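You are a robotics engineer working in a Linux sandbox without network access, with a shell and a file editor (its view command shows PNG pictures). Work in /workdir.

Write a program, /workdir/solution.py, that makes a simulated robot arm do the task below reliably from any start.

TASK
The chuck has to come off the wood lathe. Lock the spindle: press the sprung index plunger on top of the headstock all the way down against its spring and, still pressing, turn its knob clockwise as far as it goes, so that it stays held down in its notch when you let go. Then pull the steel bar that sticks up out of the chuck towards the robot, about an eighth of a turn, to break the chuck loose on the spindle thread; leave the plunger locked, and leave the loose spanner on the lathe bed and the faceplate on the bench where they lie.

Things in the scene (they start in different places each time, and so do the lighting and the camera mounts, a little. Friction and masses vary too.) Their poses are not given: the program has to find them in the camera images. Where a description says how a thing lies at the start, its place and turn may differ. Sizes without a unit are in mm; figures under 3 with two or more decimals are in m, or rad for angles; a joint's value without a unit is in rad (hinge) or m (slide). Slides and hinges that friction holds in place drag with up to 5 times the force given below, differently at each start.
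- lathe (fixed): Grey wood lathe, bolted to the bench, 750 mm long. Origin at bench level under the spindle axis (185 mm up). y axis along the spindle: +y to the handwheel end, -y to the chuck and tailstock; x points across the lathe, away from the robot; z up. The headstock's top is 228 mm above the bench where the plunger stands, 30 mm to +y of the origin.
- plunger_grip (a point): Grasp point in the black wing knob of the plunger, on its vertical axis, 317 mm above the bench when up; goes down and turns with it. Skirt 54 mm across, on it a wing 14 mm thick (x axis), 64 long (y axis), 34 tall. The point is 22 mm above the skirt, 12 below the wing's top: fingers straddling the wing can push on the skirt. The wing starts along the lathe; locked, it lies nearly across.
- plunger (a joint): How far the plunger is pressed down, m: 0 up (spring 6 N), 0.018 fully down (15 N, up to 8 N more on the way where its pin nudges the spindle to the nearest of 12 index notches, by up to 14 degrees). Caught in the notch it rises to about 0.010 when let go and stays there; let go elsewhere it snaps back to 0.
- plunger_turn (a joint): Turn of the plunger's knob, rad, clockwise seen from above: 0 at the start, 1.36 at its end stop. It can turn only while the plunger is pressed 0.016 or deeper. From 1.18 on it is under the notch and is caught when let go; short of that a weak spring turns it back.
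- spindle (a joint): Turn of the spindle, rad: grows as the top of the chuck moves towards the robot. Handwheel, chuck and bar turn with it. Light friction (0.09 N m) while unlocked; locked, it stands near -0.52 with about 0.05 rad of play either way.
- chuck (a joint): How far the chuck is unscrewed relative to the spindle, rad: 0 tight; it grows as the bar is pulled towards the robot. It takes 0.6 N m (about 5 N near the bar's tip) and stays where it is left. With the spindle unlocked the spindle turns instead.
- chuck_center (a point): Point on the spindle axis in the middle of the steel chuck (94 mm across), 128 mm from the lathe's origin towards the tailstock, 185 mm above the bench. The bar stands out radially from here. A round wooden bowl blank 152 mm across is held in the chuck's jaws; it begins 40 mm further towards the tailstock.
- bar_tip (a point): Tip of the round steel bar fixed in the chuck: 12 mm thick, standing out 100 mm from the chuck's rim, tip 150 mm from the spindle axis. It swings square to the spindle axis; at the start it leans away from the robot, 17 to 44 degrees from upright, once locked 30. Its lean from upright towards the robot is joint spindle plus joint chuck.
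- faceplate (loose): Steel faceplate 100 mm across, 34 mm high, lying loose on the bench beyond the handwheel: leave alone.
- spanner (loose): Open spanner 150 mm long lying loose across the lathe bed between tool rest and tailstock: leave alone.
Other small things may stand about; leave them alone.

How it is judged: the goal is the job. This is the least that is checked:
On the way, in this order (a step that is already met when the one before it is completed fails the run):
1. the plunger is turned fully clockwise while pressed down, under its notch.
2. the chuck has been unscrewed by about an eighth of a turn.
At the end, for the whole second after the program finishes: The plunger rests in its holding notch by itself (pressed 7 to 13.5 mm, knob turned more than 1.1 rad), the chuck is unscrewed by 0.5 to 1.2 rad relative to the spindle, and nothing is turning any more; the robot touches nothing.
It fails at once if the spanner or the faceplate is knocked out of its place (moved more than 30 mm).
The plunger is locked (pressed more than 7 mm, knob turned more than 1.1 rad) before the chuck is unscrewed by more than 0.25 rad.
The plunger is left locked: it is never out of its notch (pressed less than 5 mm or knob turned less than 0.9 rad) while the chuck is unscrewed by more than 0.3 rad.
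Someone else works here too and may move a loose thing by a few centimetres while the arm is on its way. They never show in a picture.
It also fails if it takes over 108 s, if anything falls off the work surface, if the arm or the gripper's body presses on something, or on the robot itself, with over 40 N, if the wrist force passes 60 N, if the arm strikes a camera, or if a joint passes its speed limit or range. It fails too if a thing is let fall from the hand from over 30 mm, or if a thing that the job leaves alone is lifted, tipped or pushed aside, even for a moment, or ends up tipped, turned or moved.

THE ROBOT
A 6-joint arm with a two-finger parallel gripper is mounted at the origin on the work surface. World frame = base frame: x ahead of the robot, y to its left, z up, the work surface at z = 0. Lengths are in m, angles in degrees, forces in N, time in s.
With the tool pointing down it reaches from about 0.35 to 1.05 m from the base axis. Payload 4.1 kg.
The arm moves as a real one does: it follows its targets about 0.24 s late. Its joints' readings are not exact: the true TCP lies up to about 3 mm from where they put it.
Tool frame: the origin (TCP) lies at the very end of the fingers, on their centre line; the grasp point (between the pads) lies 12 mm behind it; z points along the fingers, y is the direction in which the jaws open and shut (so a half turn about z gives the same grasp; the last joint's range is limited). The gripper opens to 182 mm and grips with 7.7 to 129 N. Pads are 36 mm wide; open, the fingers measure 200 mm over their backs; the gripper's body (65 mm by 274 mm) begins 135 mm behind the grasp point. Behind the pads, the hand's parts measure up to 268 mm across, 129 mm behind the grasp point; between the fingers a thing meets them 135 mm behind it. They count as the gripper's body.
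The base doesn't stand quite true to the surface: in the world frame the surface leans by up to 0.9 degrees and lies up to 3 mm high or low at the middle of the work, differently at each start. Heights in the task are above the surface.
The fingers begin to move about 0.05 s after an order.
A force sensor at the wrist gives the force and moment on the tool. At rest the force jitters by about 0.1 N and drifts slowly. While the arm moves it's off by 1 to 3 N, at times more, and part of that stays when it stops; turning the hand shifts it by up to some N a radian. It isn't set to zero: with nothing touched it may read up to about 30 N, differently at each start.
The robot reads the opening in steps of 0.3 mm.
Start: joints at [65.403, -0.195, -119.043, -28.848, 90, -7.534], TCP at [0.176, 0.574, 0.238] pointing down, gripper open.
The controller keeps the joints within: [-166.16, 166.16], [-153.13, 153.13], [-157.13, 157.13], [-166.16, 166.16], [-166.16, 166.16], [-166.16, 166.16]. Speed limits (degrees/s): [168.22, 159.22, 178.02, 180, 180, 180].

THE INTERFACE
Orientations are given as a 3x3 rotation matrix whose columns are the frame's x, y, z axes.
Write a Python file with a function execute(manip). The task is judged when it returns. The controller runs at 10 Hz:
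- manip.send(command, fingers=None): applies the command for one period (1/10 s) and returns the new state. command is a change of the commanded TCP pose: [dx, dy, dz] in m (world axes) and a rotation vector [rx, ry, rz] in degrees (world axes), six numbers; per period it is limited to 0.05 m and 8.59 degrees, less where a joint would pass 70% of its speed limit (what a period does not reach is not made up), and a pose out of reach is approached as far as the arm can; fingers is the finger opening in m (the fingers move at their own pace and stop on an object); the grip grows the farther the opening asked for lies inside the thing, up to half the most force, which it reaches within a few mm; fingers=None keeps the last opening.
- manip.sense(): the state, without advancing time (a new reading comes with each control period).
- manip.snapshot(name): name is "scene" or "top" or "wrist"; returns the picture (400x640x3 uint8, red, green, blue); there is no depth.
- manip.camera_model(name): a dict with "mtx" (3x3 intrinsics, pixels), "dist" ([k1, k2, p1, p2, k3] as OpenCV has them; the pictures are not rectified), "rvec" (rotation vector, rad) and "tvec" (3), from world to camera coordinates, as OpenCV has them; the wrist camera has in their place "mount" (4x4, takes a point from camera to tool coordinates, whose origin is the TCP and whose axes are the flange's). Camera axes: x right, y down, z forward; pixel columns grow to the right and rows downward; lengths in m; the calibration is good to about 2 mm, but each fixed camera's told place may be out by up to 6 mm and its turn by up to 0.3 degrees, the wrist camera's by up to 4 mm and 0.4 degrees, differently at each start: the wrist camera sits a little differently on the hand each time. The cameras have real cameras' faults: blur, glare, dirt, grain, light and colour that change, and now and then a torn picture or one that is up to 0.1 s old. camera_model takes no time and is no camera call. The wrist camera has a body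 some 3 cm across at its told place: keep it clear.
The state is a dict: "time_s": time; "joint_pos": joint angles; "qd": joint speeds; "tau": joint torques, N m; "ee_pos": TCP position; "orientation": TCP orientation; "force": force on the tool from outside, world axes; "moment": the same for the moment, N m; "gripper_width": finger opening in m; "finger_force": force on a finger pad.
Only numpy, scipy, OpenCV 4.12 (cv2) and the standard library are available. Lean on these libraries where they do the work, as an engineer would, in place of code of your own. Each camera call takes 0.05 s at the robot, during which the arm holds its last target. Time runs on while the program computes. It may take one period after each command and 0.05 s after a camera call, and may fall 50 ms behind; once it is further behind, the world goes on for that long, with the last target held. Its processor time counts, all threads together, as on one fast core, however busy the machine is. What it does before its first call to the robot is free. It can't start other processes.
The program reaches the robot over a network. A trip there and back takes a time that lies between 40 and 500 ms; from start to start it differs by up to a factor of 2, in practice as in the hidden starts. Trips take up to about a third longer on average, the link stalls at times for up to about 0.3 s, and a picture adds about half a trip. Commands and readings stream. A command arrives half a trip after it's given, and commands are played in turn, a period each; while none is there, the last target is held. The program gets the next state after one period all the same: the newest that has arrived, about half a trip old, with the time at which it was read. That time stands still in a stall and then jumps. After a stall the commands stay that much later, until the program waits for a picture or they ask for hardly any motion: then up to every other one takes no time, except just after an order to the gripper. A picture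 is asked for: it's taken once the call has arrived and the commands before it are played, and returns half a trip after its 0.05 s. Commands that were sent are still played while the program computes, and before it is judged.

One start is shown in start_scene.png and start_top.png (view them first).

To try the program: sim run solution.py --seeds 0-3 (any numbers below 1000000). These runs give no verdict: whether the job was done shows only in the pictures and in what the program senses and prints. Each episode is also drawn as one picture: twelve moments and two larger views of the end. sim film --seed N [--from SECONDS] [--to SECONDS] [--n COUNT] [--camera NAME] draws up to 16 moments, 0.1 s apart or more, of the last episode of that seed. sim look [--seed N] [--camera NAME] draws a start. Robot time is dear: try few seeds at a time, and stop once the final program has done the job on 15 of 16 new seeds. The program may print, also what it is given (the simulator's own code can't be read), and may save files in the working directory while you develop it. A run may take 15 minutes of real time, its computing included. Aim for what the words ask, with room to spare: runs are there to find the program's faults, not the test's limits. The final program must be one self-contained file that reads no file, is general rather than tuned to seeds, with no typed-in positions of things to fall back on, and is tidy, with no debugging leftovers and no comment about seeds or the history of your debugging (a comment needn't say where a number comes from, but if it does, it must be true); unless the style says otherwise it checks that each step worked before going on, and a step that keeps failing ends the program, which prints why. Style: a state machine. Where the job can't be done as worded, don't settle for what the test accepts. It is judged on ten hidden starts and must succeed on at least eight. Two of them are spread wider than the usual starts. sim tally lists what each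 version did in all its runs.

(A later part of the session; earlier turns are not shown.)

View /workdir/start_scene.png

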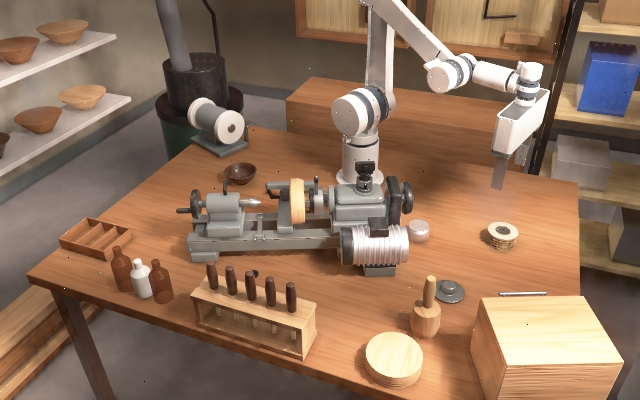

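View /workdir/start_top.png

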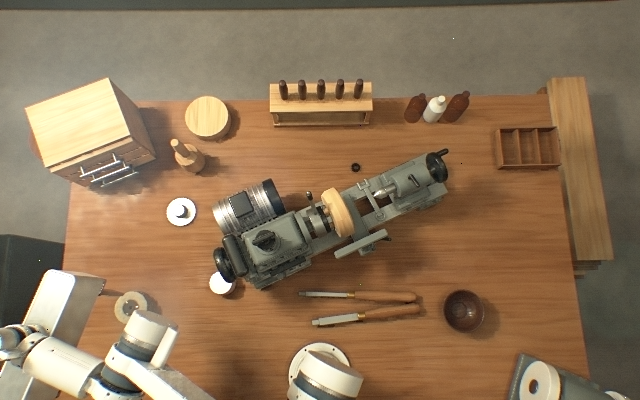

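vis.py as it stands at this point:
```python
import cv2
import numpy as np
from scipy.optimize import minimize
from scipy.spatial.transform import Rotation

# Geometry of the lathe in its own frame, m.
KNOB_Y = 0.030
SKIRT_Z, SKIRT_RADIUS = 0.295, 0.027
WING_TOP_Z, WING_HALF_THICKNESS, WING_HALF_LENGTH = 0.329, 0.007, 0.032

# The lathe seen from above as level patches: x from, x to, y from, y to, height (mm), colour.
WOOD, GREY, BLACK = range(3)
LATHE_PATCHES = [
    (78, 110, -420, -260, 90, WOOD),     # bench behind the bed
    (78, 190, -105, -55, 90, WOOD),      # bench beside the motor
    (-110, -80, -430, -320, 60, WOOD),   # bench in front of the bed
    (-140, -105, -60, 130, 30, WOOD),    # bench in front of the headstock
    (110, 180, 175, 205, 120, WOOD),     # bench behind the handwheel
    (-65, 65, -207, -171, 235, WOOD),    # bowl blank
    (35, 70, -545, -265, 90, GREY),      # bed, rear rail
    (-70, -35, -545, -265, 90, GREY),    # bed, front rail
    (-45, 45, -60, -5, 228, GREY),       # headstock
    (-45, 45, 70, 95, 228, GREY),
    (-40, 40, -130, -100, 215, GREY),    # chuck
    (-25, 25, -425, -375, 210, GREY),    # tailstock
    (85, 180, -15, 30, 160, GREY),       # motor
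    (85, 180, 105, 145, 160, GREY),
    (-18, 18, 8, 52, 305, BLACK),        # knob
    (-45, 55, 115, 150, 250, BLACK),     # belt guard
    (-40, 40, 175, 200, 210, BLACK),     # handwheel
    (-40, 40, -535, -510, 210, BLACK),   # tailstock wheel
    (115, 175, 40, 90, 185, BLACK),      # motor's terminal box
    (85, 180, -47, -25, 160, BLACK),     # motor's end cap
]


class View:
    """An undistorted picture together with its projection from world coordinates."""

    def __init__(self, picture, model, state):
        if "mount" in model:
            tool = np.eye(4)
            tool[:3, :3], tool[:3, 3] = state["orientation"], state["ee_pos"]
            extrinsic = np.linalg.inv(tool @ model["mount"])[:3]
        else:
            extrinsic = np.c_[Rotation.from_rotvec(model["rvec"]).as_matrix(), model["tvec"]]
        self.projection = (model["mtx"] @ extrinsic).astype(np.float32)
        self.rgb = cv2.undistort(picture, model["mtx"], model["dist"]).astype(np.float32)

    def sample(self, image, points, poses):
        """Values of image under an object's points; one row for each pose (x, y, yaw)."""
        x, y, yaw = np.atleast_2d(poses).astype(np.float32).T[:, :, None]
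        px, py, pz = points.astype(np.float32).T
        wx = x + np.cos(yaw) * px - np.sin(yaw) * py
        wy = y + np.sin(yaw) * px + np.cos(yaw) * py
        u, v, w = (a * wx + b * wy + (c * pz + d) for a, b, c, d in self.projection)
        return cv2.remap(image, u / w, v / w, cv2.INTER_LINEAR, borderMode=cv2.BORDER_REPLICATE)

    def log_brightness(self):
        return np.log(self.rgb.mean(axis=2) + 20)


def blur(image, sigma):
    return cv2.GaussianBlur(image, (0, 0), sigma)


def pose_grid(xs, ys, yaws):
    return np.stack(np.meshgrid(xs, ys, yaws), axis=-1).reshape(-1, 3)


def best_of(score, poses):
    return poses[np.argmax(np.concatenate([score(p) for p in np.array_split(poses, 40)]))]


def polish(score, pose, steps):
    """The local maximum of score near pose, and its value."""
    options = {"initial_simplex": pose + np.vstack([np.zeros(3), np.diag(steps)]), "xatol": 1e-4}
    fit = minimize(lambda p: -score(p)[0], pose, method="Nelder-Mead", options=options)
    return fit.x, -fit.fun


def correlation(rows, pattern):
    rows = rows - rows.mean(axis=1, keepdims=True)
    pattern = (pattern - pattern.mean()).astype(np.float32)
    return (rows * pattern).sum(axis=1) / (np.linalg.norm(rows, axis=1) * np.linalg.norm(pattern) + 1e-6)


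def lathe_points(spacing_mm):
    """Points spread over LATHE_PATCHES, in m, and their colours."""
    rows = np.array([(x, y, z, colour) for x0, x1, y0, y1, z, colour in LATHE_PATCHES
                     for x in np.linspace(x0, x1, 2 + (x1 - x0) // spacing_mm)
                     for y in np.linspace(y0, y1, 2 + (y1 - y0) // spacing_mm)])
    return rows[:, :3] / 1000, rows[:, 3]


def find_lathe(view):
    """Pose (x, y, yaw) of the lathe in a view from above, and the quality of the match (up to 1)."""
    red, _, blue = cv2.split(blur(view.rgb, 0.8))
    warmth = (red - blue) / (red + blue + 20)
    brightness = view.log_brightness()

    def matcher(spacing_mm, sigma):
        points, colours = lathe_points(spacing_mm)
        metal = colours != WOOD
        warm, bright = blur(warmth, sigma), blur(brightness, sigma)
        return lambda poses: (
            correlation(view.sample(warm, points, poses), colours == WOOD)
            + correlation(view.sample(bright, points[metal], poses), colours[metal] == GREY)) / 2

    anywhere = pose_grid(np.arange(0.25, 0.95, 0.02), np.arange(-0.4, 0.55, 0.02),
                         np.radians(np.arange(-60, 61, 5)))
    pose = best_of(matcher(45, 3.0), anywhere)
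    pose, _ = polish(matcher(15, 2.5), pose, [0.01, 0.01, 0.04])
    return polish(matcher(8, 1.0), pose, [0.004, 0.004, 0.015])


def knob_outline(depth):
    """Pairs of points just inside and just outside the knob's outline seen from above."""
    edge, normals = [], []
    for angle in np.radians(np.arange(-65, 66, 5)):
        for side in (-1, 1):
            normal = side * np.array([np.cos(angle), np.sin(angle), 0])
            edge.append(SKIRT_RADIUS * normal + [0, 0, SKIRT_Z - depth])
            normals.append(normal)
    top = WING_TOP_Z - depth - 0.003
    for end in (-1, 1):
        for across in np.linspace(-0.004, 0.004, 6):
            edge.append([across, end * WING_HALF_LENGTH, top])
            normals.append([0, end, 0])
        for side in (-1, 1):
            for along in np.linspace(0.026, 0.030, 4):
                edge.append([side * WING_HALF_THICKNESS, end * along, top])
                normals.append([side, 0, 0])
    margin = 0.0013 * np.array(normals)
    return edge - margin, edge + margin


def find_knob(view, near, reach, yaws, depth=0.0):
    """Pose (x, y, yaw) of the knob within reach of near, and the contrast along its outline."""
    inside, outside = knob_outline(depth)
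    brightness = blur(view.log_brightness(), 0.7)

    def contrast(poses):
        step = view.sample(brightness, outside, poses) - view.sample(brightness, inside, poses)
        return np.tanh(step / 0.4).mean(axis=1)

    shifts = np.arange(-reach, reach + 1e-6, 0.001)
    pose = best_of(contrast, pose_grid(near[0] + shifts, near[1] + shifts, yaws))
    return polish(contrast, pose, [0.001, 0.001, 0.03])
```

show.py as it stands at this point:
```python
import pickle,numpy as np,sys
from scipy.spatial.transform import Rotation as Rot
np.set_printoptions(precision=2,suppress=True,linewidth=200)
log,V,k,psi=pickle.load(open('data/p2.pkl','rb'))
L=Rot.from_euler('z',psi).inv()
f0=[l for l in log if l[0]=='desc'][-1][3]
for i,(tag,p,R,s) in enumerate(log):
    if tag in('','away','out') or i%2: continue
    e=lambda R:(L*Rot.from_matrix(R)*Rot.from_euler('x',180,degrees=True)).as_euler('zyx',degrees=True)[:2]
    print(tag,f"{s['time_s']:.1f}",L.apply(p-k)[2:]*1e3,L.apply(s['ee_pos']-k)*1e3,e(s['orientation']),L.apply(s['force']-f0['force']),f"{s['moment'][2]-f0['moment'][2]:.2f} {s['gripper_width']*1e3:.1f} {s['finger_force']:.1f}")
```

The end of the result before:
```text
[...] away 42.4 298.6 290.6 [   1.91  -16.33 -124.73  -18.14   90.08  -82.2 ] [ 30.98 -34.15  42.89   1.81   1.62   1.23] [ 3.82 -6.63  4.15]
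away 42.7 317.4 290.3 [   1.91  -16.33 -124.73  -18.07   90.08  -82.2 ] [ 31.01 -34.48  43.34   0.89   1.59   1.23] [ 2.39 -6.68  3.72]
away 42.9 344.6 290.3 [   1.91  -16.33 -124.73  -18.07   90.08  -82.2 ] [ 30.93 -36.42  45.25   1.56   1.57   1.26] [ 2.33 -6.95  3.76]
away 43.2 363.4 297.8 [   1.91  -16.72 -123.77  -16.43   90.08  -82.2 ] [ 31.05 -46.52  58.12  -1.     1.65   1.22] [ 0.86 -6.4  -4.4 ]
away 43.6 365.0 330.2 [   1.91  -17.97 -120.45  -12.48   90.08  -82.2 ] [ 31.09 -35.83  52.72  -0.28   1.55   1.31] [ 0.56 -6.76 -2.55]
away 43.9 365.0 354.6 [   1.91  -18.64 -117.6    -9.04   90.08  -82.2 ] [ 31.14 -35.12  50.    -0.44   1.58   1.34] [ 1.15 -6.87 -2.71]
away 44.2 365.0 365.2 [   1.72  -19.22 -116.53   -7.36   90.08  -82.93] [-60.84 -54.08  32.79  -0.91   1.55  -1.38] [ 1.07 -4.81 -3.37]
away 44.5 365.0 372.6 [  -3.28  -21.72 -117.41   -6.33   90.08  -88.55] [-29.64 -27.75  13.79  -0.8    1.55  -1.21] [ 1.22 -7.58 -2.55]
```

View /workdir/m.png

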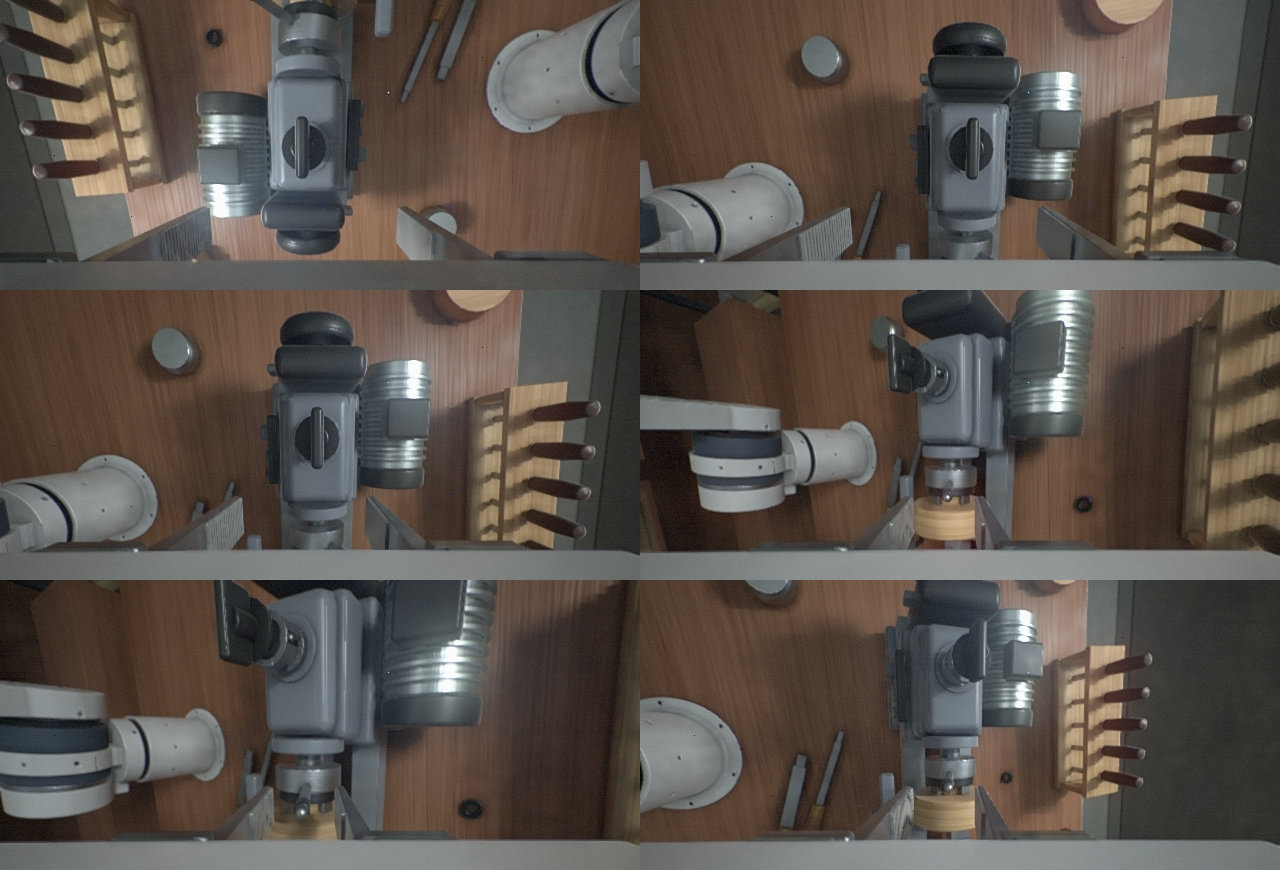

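```bash
cd /workdir; cat > head.txt <<'E'
"""Lock a wood lathe's spindle with its index plunger, then break the chuck loose with its bar.

The top camera finds the lathe and the wrist camera the plunger's knob; touch gives the height.
The steps are the states of a state machine (class Job). Units: m, rad, N, s.
"""
import cv2
import numpy as np
from scipy.optimize import minimize
from scipy.spatial.transform import Rotation

# The lathe, in its own frame.
KNOB_Y = 0.030
SKIRT_Z, SKIRT_RADIUS = 0.295, 0.027
WING_TOP_Z, WING_HALF_THICKNESS, WING_HALF_LENGTH = 0.329, 0.007, 0.032
PLUNGER_TRAVEL, NOTCH_DEPTH = 0.018, 0.010
KNOB_END_STOP, KNOB_CAUGHT = 1.36, 1.18
CHUCK_Y, SPINDLE_Z = -0.128, 0.185
BAR_RADIUS = 0.006
LOCKED_LEAN, SPINDLE_PLAY = -0.52, 0.05
UNSCREW = np.pi / 4

# How the hand works on it.
TRAVEL_Z, LOOK_Z = 0.42, 0.365
WIDE_GAP, WING_GAP, BAR_GAP = 0.060, 0.016, 0.032
BAR_HOLD, BAR_CLEAR = 0.122, 0.200   # distances of the fingertips from the spindle axis
TOUCH_FORCE, BOTTOM_FORCE, MAX_FORCE = 2.5, 18.0, 38.0
STOP_MOMENT = 0.25

PERIOD = 0.1
LONGEST_LAG = 1.3   # from giving a command until the readings show its effect
MAX_FAILURES = 3    # of any one state
LAST_RETRY_S = 85.0

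E
cat > tail.txt <<'E'


class StepFailed(Exception):
    """A step did not have the effect that it should have had."""


def require(condition, reason):
    if not condition:
        raise StepFailed(reason)


def wrap(angle):
    return (angle + np.pi) % (2 * np.pi) - np.pi


def hand_rotation(yaw, tilt):
    """Fingers down, the tool's x axis at heading yaw, the hand tilted about that axis."""
    return Rotation.from_euler("ZX", [yaw, np.pi - tilt])


class Arm:
    """Moves the hand through poses (x, y, z, yaw, tilt) and keeps the newest readings."""

    def __init__(self, manip):
        self.manip = manip
        self.state = manip.sense()
        self.rotation = Rotation.from_matrix(self.state["orientation"])
        self.pose = np.r_[self.position, self.yaw, 0.0]
        self.periods_since_start_of_move = 0
        self.tare()

    @property
    def position(self):
        return np.asarray(self.state["ee_pos"])

    @property
    def yaw(self):
        return np.arctan2(self.state["orientation"][1][0], self.state["orientation"][0][0])

    @property
    def force(self):
        return self.state["force"] - self.force_bias

    @property
    def twist(self):
        """Moment on the hand about the vertical."""
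        return self.state["moment"][2] - self.twist_bias

    def tare(self):
        self.force_bias, self.twist_bias = np.array(self.state["force"]), self.state["moment"][2]

    def overloaded(self):
        return np.linalg.norm(self.force) > MAX_FORCE

    def step(self, pose, fingers=None):
        rotation = hand_rotation(*pose[3:])
        turn = (rotation * self.rotation.inv()).as_rotvec(degrees=True)
        self.state = self.manip.send(np.r_[pose[:3] - self.pose[:3], turn], fingers)
        self.pose, self.rotation = np.array(pose), rotation
        self.periods_since_start_of_move += 1

    def follow(self, path, seconds, fingers=None, until=None, eased=True):
        """Run along path(0 ... 1). Returns True if until() ended the move early."""
        self.periods_since_start_of_move = 0
        for u in np.linspace(0, 1, int(np.ceil(seconds / PERIOD)) + 1)[1:]:
            self.step(path(u * u * (3 - 2 * u) if eased else u), fingers)
            if until and until():
                return True
        return False

    def move(self, pose, speed=0.2, turn_rate=0.95, **options):
        start, change = self.pose, pose - self.pose
        seconds = max(np.linalg.norm(change[:3]) / speed, np.linalg.norm(change[3:]) / turn_rate, PERIOD)
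        return self.follow(lambda u: start + u * change, seconds, **options)

    def shift(self, dz=0.0, dyaw=0.0, **options):
        return self.move(self.pose + [0, 0, dz, dyaw, 0], **options)

    def settle(self):
        """Hold until the readings have caught up with the last move and stand still."""
        def motion(state):
            return np.r_[state["joint_pos"] / 0.04, state["gripper_width"] / 0.0005]

        since = self.state
        for _ in range(40):
            self.step(self.pose)
            if np.abs(motion(self.state) - motion(since)).max() > 1:
                since = self.state
            if (self.periods_since_start_of_move * PERIOD >= LONGEST_LAG
                    and self.state["time_s"] - since["time_s"] > 0.25):
                return

    def set_fingers(self, gap):
        self.shift(fingers=gap)
        self.settle()

    def align_with_readings(self):
        """With the hand free and at rest, take the read position as the commanded one."""
        self.pose[:3] = self.position

    def look(self, camera, count=3):
        """The median of a few pictures, which drops a torn one and some of the grain."""
        picture = np.median([self.manip.snapshot(camera) for _ in range(count)], axis=0)
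        self.state = self.manip.sense()
        return View(picture.astype(np.uint8), self.manip.camera_model(camera), self.state)


class Job:
    """The state machine. A state does one step, checks it and returns the next state."""

    def __init__(self, manip):
        self.arm = Arm(manip)
        self.camera_offset = np.asarray(manip.camera_model("wrist")["mount"])[:3, 3] * [1, 1, 0]
        self.knob = None          # x, y of the plunger's axis
        self.heading = None       # of the lathe's x axis
        self.skirt_z = SKIRT_Z    # with the plunger up

    def run(self):
        retry_from = {
            self.locate_lathe: self.locate_lathe,
            self.locate_knob: self.locate_lathe,
            self.touch_skirt: self.locate_knob,
            self.press_plunger: self.locate_knob,
            self.turn_knob: self.check_lock,
            self.release_knob: self.check_lock,
            self.check_lock: self.touch_skirt,
            self.straddle_bar: self.straddle_bar,
            self.pull_bar: None,
            self.release_bar: None,
            self.check_still_locked: self.check_still_locked,
        }
        failures = dict.fromkeys(retry_from, 0)
        state = self.locate_lathe
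        while state:
            try:
                state = state()
            except StepFailed as reason:
                print(f"{state.__name__} failed: {reason}")
                failures[state] += 1
                self.withdraw()
                if (not retry_from[state] or failures[state] >= MAX_FAILURES
                        or self.arm.state["time_s"] > LAST_RETRY_S):
                    print(f"Giving up at {state.__name__}: {reason}")
                    return
                state = retry_from[state]
        print("Done: the spindle is locked and the chuck is loose.")

    # Poses and moves that several states share.

    @property
    def jaws_across(self):
        """The hand's yaw at which the jaws open across the lathe."""
        return self.heading + np.pi / 2

    @property
    def depth(self):
        """How far the fingertips are below the raised skirt."""
        return self.skirt_z - self.arm.position[2]

    @property
    def chuck_center(self):
        to_chuck = Rotation.from_euler("z", self.heading).apply([0, CHUCK_Y - KNOB_Y, SPINDLE_Z - SKIRT_Z])
        return np.r_[self.knob, self.skirt_z] + to_chuck

    def bar_axes(self, lean):
        """Unit vectors along a bar at this lean, and square to it away from the robot."""
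        return Rotation.from_euler("ZY", [self.heading, -lean]).apply([[0, 0, 1], [1, 0, 0]])

    def around_bar(self, distance):
        """The hand in line with the locked bar, the fingertips this far from the spindle axis."""
        along, _ = self.bar_axes(LOCKED_LEAN)
        return np.r_[self.chuck_center + distance * along, self.jaws_across, LOCKED_LEAN]

    def behind_bar(self, lean):
        """The far finger against the back of the bar; the hand leans with it until it is upright."""
        tilt = min(lean, 0.0)
        along, back = self.bar_axes(lean)
        fingertip = self.chuck_center + BAR_HOLD * along + BAR_RADIUS * back
        return np.r_[fingertip - BAR_GAP / 2 * self.bar_axes(tilt)[1], self.jaws_across, tilt]

    def felt_lean(self):
        """The lean of a bar that lies against the far finger, from the arm's readings."""
        jaw_axis = np.asarray(self.arm.state["orientation"])[:, 1]
        fingertip = self.arm.position + jaw_axis * self.arm.state["gripper_width"] / 2
        x, _, z = Rotation.from_euler("z", -self.heading).apply(fingertip - self.chuck_center)
        return np.arctan2(-x, z) + BAR_RADIUS / np.hypot(x, z)

    def look_at_knob(self, yaw, count=3):
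        """A view from straight above the knob."""
        target = np.r_[self.knob, LOOK_Z] - hand_rotation(yaw, 0).apply(self.camera_offset)
        self.arm.move(np.r_[target, yaw, 0], fingers=WIDE_GAP)
        self.arm.settle()
        self.arm.align_with_readings()
        return self.arm.look("wrist", count)

    def seen_turn(self):
        """How far the knob is seen to be turned clockwise."""
        view = self.look_at_knob(self.jaws_across)
        yaws = self.heading - np.radians(np.arange(-12, 97, 3))
        pose, contrast = find_knob(view, self.knob, 0.010, yaws, NOTCH_DEPTH)
        return self.heading - pose[2] if contrast > MIN_KNOB_CONTRAST else np.nan

    def withdraw(self):
        """Draw the fingers back along their own length, then stand the hand upright above the lathe."""
        arm = self.arm
        if arm.pose[2] < LOOK_Z - 0.005:
            back = -hand_rotation(*arm.pose[3:]).apply([0, 0, 1])
            arm.move(arm.pose + np.r_[back * (LOOK_Z - arm.pose[2]) / back[2], 0, 0], speed=0.07, fingers=WIDE_GAP)
        arm.move(np.r_[arm.pose[:4], 0])

    # The states.

    def locate_lathe(self):
        arm = self.arm
        if self.knob is not None:
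            arm.move(self.parked)
            arm.settle()
        else:
            arm.shift(dz=TRAVEL_Z - arm.pose[2])
            self.parked = arm.pose.copy()
        (x, y, heading), match = find_lathe(arm.look("top"))
        require(match > MIN_LATHE_MATCH, f"no lathe in the top picture (match {match:.2f})")
        self.heading = heading
        self.knob = np.array([x - KNOB_Y * np.sin(heading), y + KNOB_Y * np.cos(heading)])
        arm.move(np.r_[self.knob, TRAVEL_Z, heading - np.pi / 3, 0], speed=0.25, fingers=WIDE_GAP)
        return self.locate_knob

    def locate_knob(self):
        """Two views half a turn apart: the errors of the camera's mount cancel in their mean."""
        yaws = self.heading + np.radians([-4, 0, 4])
        poses = []
        for yaw in (self.jaws_across - np.pi, self.jaws_across):
            pose, contrast = find_knob(self.look_at_knob(yaw), self.knob, 0.035, yaws)
            require(contrast > MIN_KNOB_CONTRAST, f"no knob in the wrist picture (contrast {contrast:.2f})")
            poses.append(pose)
            self.knob = pose[:2]
        gap = poses[0] - poses[1]
        require(np.hypot(*gap[:2]) < 0.022 and abs(gap[2]) < 0.12, "the two views of the knob disagree")
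        mean = np.mean(poses, axis=0)
        self.knob, self.heading = mean[:2], mean[2]
        return self.touch_skirt

    def touch_skirt(self):
        """Straddle the wing and creep down until the fingertips meet the skirt."""
        arm = self.arm
        arm.move(np.r_[self.knob, LOOK_Z - 0.01, self.jaws_across, 0], speed=0.1, fingers=WIDE_GAP)
        arm.shift(dz=SKIRT_Z + 0.012 - arm.pose[2], speed=0.05)
        arm.settle()
        arm.tare()
        arm.set_fingers(WING_GAP)
        require(np.linalg.norm(arm.force) < 15, "the wing is not midway between the fingers")
        arm.tare()
        heights = [arm.position[2]]

        def touched():
            heights.append(arm.position[2])
            return arm.force[2] > TOUCH_FORCE

        require(arm.shift(dz=-0.028, speed=0.007, until=touched, eased=False), "the fingers met no skirt")
        self.skirt_z = np.mean(heights[-2:])
        return self.press_plunger

    def press_plunger(self):
        """Down to just short of the stop in one go, then in small steps: the arm is stiff and late."""
        arm = self.arm
        arm.shift(dz=self.skirt_z - PLUNGER_TRAVEL - arm.pose[2], speed=0.010, until=arm.overloaded, eased=False)
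        for _ in range(8):
            arm.settle()
            short = PLUNGER_TRAVEL - self.depth
            if arm.force[2] > BOTTOM_FORCE and short < 0.0013:
                return self.turn_knob
            if arm.overloaded():
                break
            arm.shift(dz=-np.clip(short + 0.0005, 0.0006, 0.0015))
        raise StepFailed(f"the plunger is down {self.depth * 1000:.1f} mm with {arm.force[2]:.0f} N")

    def turn_knob(self):
        """Clockwise to the end stop, which shows as a moment against the hand."""
        arm = self.arm
        arm.shift(dyaw=-KNOB_END_STOP, turn_rate=0.45, until=lambda: arm.overloaded() or arm.twist > 1.0)
        for _ in range(7):
            arm.settle()
            if arm.twist > STOP_MOMENT or arm.overloaded():
                break
            arm.shift(dyaw=-0.035)
        turn = wrap(self.jaws_across - arm.yaw)
        require(turn > KNOB_END_STOP - 0.07, f"the knob stuck at {turn:.2f} rad")
        require(arm.twist > STOP_MOMENT, "the knob met no end stop")
        return self.release_knob

    def release_knob(self):
        """Let the plunger rise into its notch while the fingers still keep the wing turned."""
        arm = self.arm
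        arm.shift(dz=PLUNGER_TRAVEL + 0.002, speed=0.012)
        arm.settle()
        arm.set_fingers(WIDE_GAP)
        require(self.depth < NOTCH_DEPTH - 0.003 and arm.force[2] < 4, "the plunger came up with the fingers")
        self.withdraw()
        return self.check_lock

    def check_lock(self):
        turn = self.seen_turn()
        require(turn > KNOB_CAUGHT - 0.08, f"the knob is seen turned by {turn:.2f} rad, not in its notch")
        return self.straddle_bar

    def straddle_bar(self):
        """Slide the open fingers over the bar, and close them once to feel that it is there."""
        arm = self.arm
        above = self.around_bar(BAR_CLEAR + 0.02)
        arm.move(above, turn_rate=0.4, fingers=WIDE_GAP)
        arm.move(self.around_bar(BAR_HOLD), speed=0.06)
        arm.settle()
        arm.tare()
        arm.set_fingers(2 * BAR_RADIUS - 0.003)
        width, grip = arm.state["gripper_width"], arm.state["finger_force"]
        require(grip > 3 and abs(width - 2 * BAR_RADIUS) < 0.004, f"no bar in the fingers ({width * 1000:.1f} mm)")
        arm.set_fingers(BAR_GAP)
        return self.pull_bar

    def pull_bar(self):
        """Draw the bar through the spindle's play and then an eighth of a turn."""
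        arm = self.arm
        start = LOCKED_LEAN + SPINDLE_PLAY
        goal = start + UNSCREW
        pushes = []

        def blocked():
            pushes.append((self.felt_lean(), arm.state["finger_force"]))
            return arm.overloaded()

        arm.move(self.behind_bar(LOCKED_LEAN), speed=0.02)
        arm.follow(lambda u: self.behind_bar(LOCKED_LEAN + u * (goal - LOCKED_LEAN)), 5.5, until=blocked)
        arm.settle()
        unscrewed = self.felt_lean() - start
        require(abs(unscrewed - UNSCREW) < 0.2, f"the chuck turned by {unscrewed:.2f} rad")
        require(np.median([force for _, force in pushes[-10:]]) > 1.0, "the bar slipped off the finger")
        print(f"The chuck is unscrewed by about {unscrewed:.2f} rad.")
        return self.release_bar

    def release_bar(self):
        arm = self.arm
        arm.set_fingers(WIDE_GAP)
        require(arm.state["finger_force"] < 1.0, "a finger still touches the bar")
        self.withdraw()
        return self.check_still_locked

    def check_still_locked(self):
        turn = self.seen_turn()
        require(turn > KNOB_CAUGHT - 0.08, f"the knob is seen turned by {turn:.2f} rad, not in its notch")
        return None


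def execute(manip):
    Job(manip).run()
E
python3 - <<'E'
v=open('vis.py').read()
v=v[v.index('# The lathe seen from above'):]
v=v.replace("\n\n\nclass View","\nMIN_LATHE_MATCH, MIN_KNOB_CONTRAST = 0.45, 0.3\n\n\nclass View")
open('solution.py','w').write(open('head.txt').read()+v+open('tail.txt').read())
E
cat > dbg.py <<'E'
import pickle, os, time
exec(open('/workdir/solution.py').read())
LOG=[];VIEWS=[];TAG=['']
_step=Arm.step
def step(s,pose,fingers=None):
    _step(s,pose,fingers); LOG.append((TAG[0],s.pose.copy(),s.state,s.force,s.twist))
Arm.step=step
_look=Arm.look
def look(s,c,count=3):
    v=_look(s,c,count); VIEWS.append((TAG[0],v.rgb.astype('u1'),v.projection)); return v
Arm.look=look
_fk,_fl=find_knob,find_lathe
def find_knob(*a):
    p,q=_fk(*a); print('   knob',np.round(p[:2]*1e3,1),round(np.degrees(p[2]),1),round(q,2)); return p,q
def find_lathe(*a):
    p,q=_fl(*a); print('   lathe',np.round(p[:2]*1e3,1),round(np.degrees(p[2]),1),round(q,2)); return p,q
def wrapst(n):
    f=getattr(Job,n)
    def g(s):
        TAG[0]=n;i=len(LOG)
        try: return f(s)
        finally:
            a=s.arm; L=LOG[i:]
            if L and n in('touch_skirt','press_plunger','turn_knob','release_knob','straddle_bar','pull_bar','check_still_locked'):
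                print(f"{n} t={a.state['time_s']:.1f} skirt={s.skirt_z*1e3:.1f} depth={s.depth*1e3:.1f} F={np.round(a.force,1)} maxF={max(np.linalg.norm(l[3]) for l in L):.1f} tw={a.twist:.2f} maxtw={max(l[4] for l in L):.2f} turn={s.jaws_across-a.yaw:.3f} ff={a.state['finger_force']:.1f}")
    g.__name__=n; setattr(Job,n,g)
for n in 'locate_lathe locate_knob touch_skirt press_plunger turn_knob release_knob check_lock straddle_bar pull_bar release_bar check_still_locked'.split(): wrapst(n)
def execute(m):
    j=Job(m)
    try: j.run()
    finally:
        name=f"data/r_{j.knob[0]*1e3:.0f}_{j.knob[1]*1e3:.0f}.pkl"; print(name)
        pickle.dump((LOG,VIEWS,j.knob,j.heading,j.skirt_z),open(name,'wb'))
E
cat > show.py <<'E'
import pickle,numpy as np,sys
from scipy.spatial.transform import Rotation as Rot
np.set_printoptions(precision=1,suppress=True,linewidth=200)
log,V,k,psi,sz=pickle.load(open(sys.argv[1],'rb')); k=np.r_[k,sz]
L=Rot.from_euler('z',psi).inv()
for i,(tag,p,s,f,tw) in enumerate(log):
    if tag not in sys.argv[3:] or i%int(sys.argv[2]): continue
    e=lambda R:(L*Rot.from_matrix(R)*Rot.from_euler('x',180,degrees=True)).as_euler('ZXY',degrees=True)
    print(tag[:7],f"{s['time_s']:.1f}",L.apply(p[:3]-k)*1e3,f'{np.degrees(p[3]-psi):.1f}',L.apply(s['ee_pos']-k)*1e3,e(s['orientation']),L.apply(f),f"{tw:.2f} {s['gripper_width']*1e3:.1f} {s['finger_force']:.1f}")
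E
sim run dbg.py --seeds 1
```

```text
seed 1: ran (72.88 s, 0.43 s of it while the program computed)
  peaks (forces smoothed over 0.04 s; joint_speed as a share of its limit): {'wrist_N': 28.91, 'joint_speed': 0.48}
  printed:
       lathe [478.5  67.2] -4.0 0.74
       knob [500.7  97.9] -4.9 0.7
       knob [494.6  93.6] -4.9 0.7
    touch_skirt t=25.4 skirt=295.1 depth=0.2 F=[-2.1  0.2  4.3] maxF=4.8 tw=0.00 maxtw=0.03 turn=-0.000 ff=2.2
    press_plunger t=30.7 skirt=295.1 depth=17.9 F=[-10.2  -0.6  20.2] maxF=22.7 tw=0.01 maxtw=0.01 turn=-0.000 ff=10.1
    turn_knob t=38.1 skirt=295.1 depth=18.0 F=[-9.5 -6.9 20.8] maxF=25.2 tw=0.49 maxtw=0.49 turn=1.429 ff=16.3
    release_knob t=43.9 skirt=295.1 depth=-24.1 F=[-0.4  0.2 -0.2] maxF=30.7 tw=-0.05 maxtw=0.50 turn=1.430 ff=0.0
       knob [494.6  93.6] -74.0 0.61
    straddle_bar t=56.8 skirt=295.1 depth=3.9 F=[-0.   0.1 -0.1] maxF=2.1 tw=0.01 maxtw=0.04 turn=0.001 ff=0.0
    The chuck is unscrewed by about 0.74 rad.
    pull_bar t=63.9 skirt=295.1 depth=-12.1 F=[ 8.4 -0.3 -0.6] maxF=11.1 tw=-0.02 maxtw=0.27 turn=-0.000 ff=3.8
       knob [494.5  93.7] -74.3 0.6
    check_still_locked t=71.2 skirt=295.1 depth=-70.2 F=[ 0.2 -0.   0.2] maxF=2.1 tw=-0.02 maxtw=-0.01 turn=0.000 ff=0.0
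    Done: the spindle is locked and the chuck is loose.
    data/r_498_96.pkl
seed 1 drawn, picture: /workdir/pics/film_4_1.png
1 run
```

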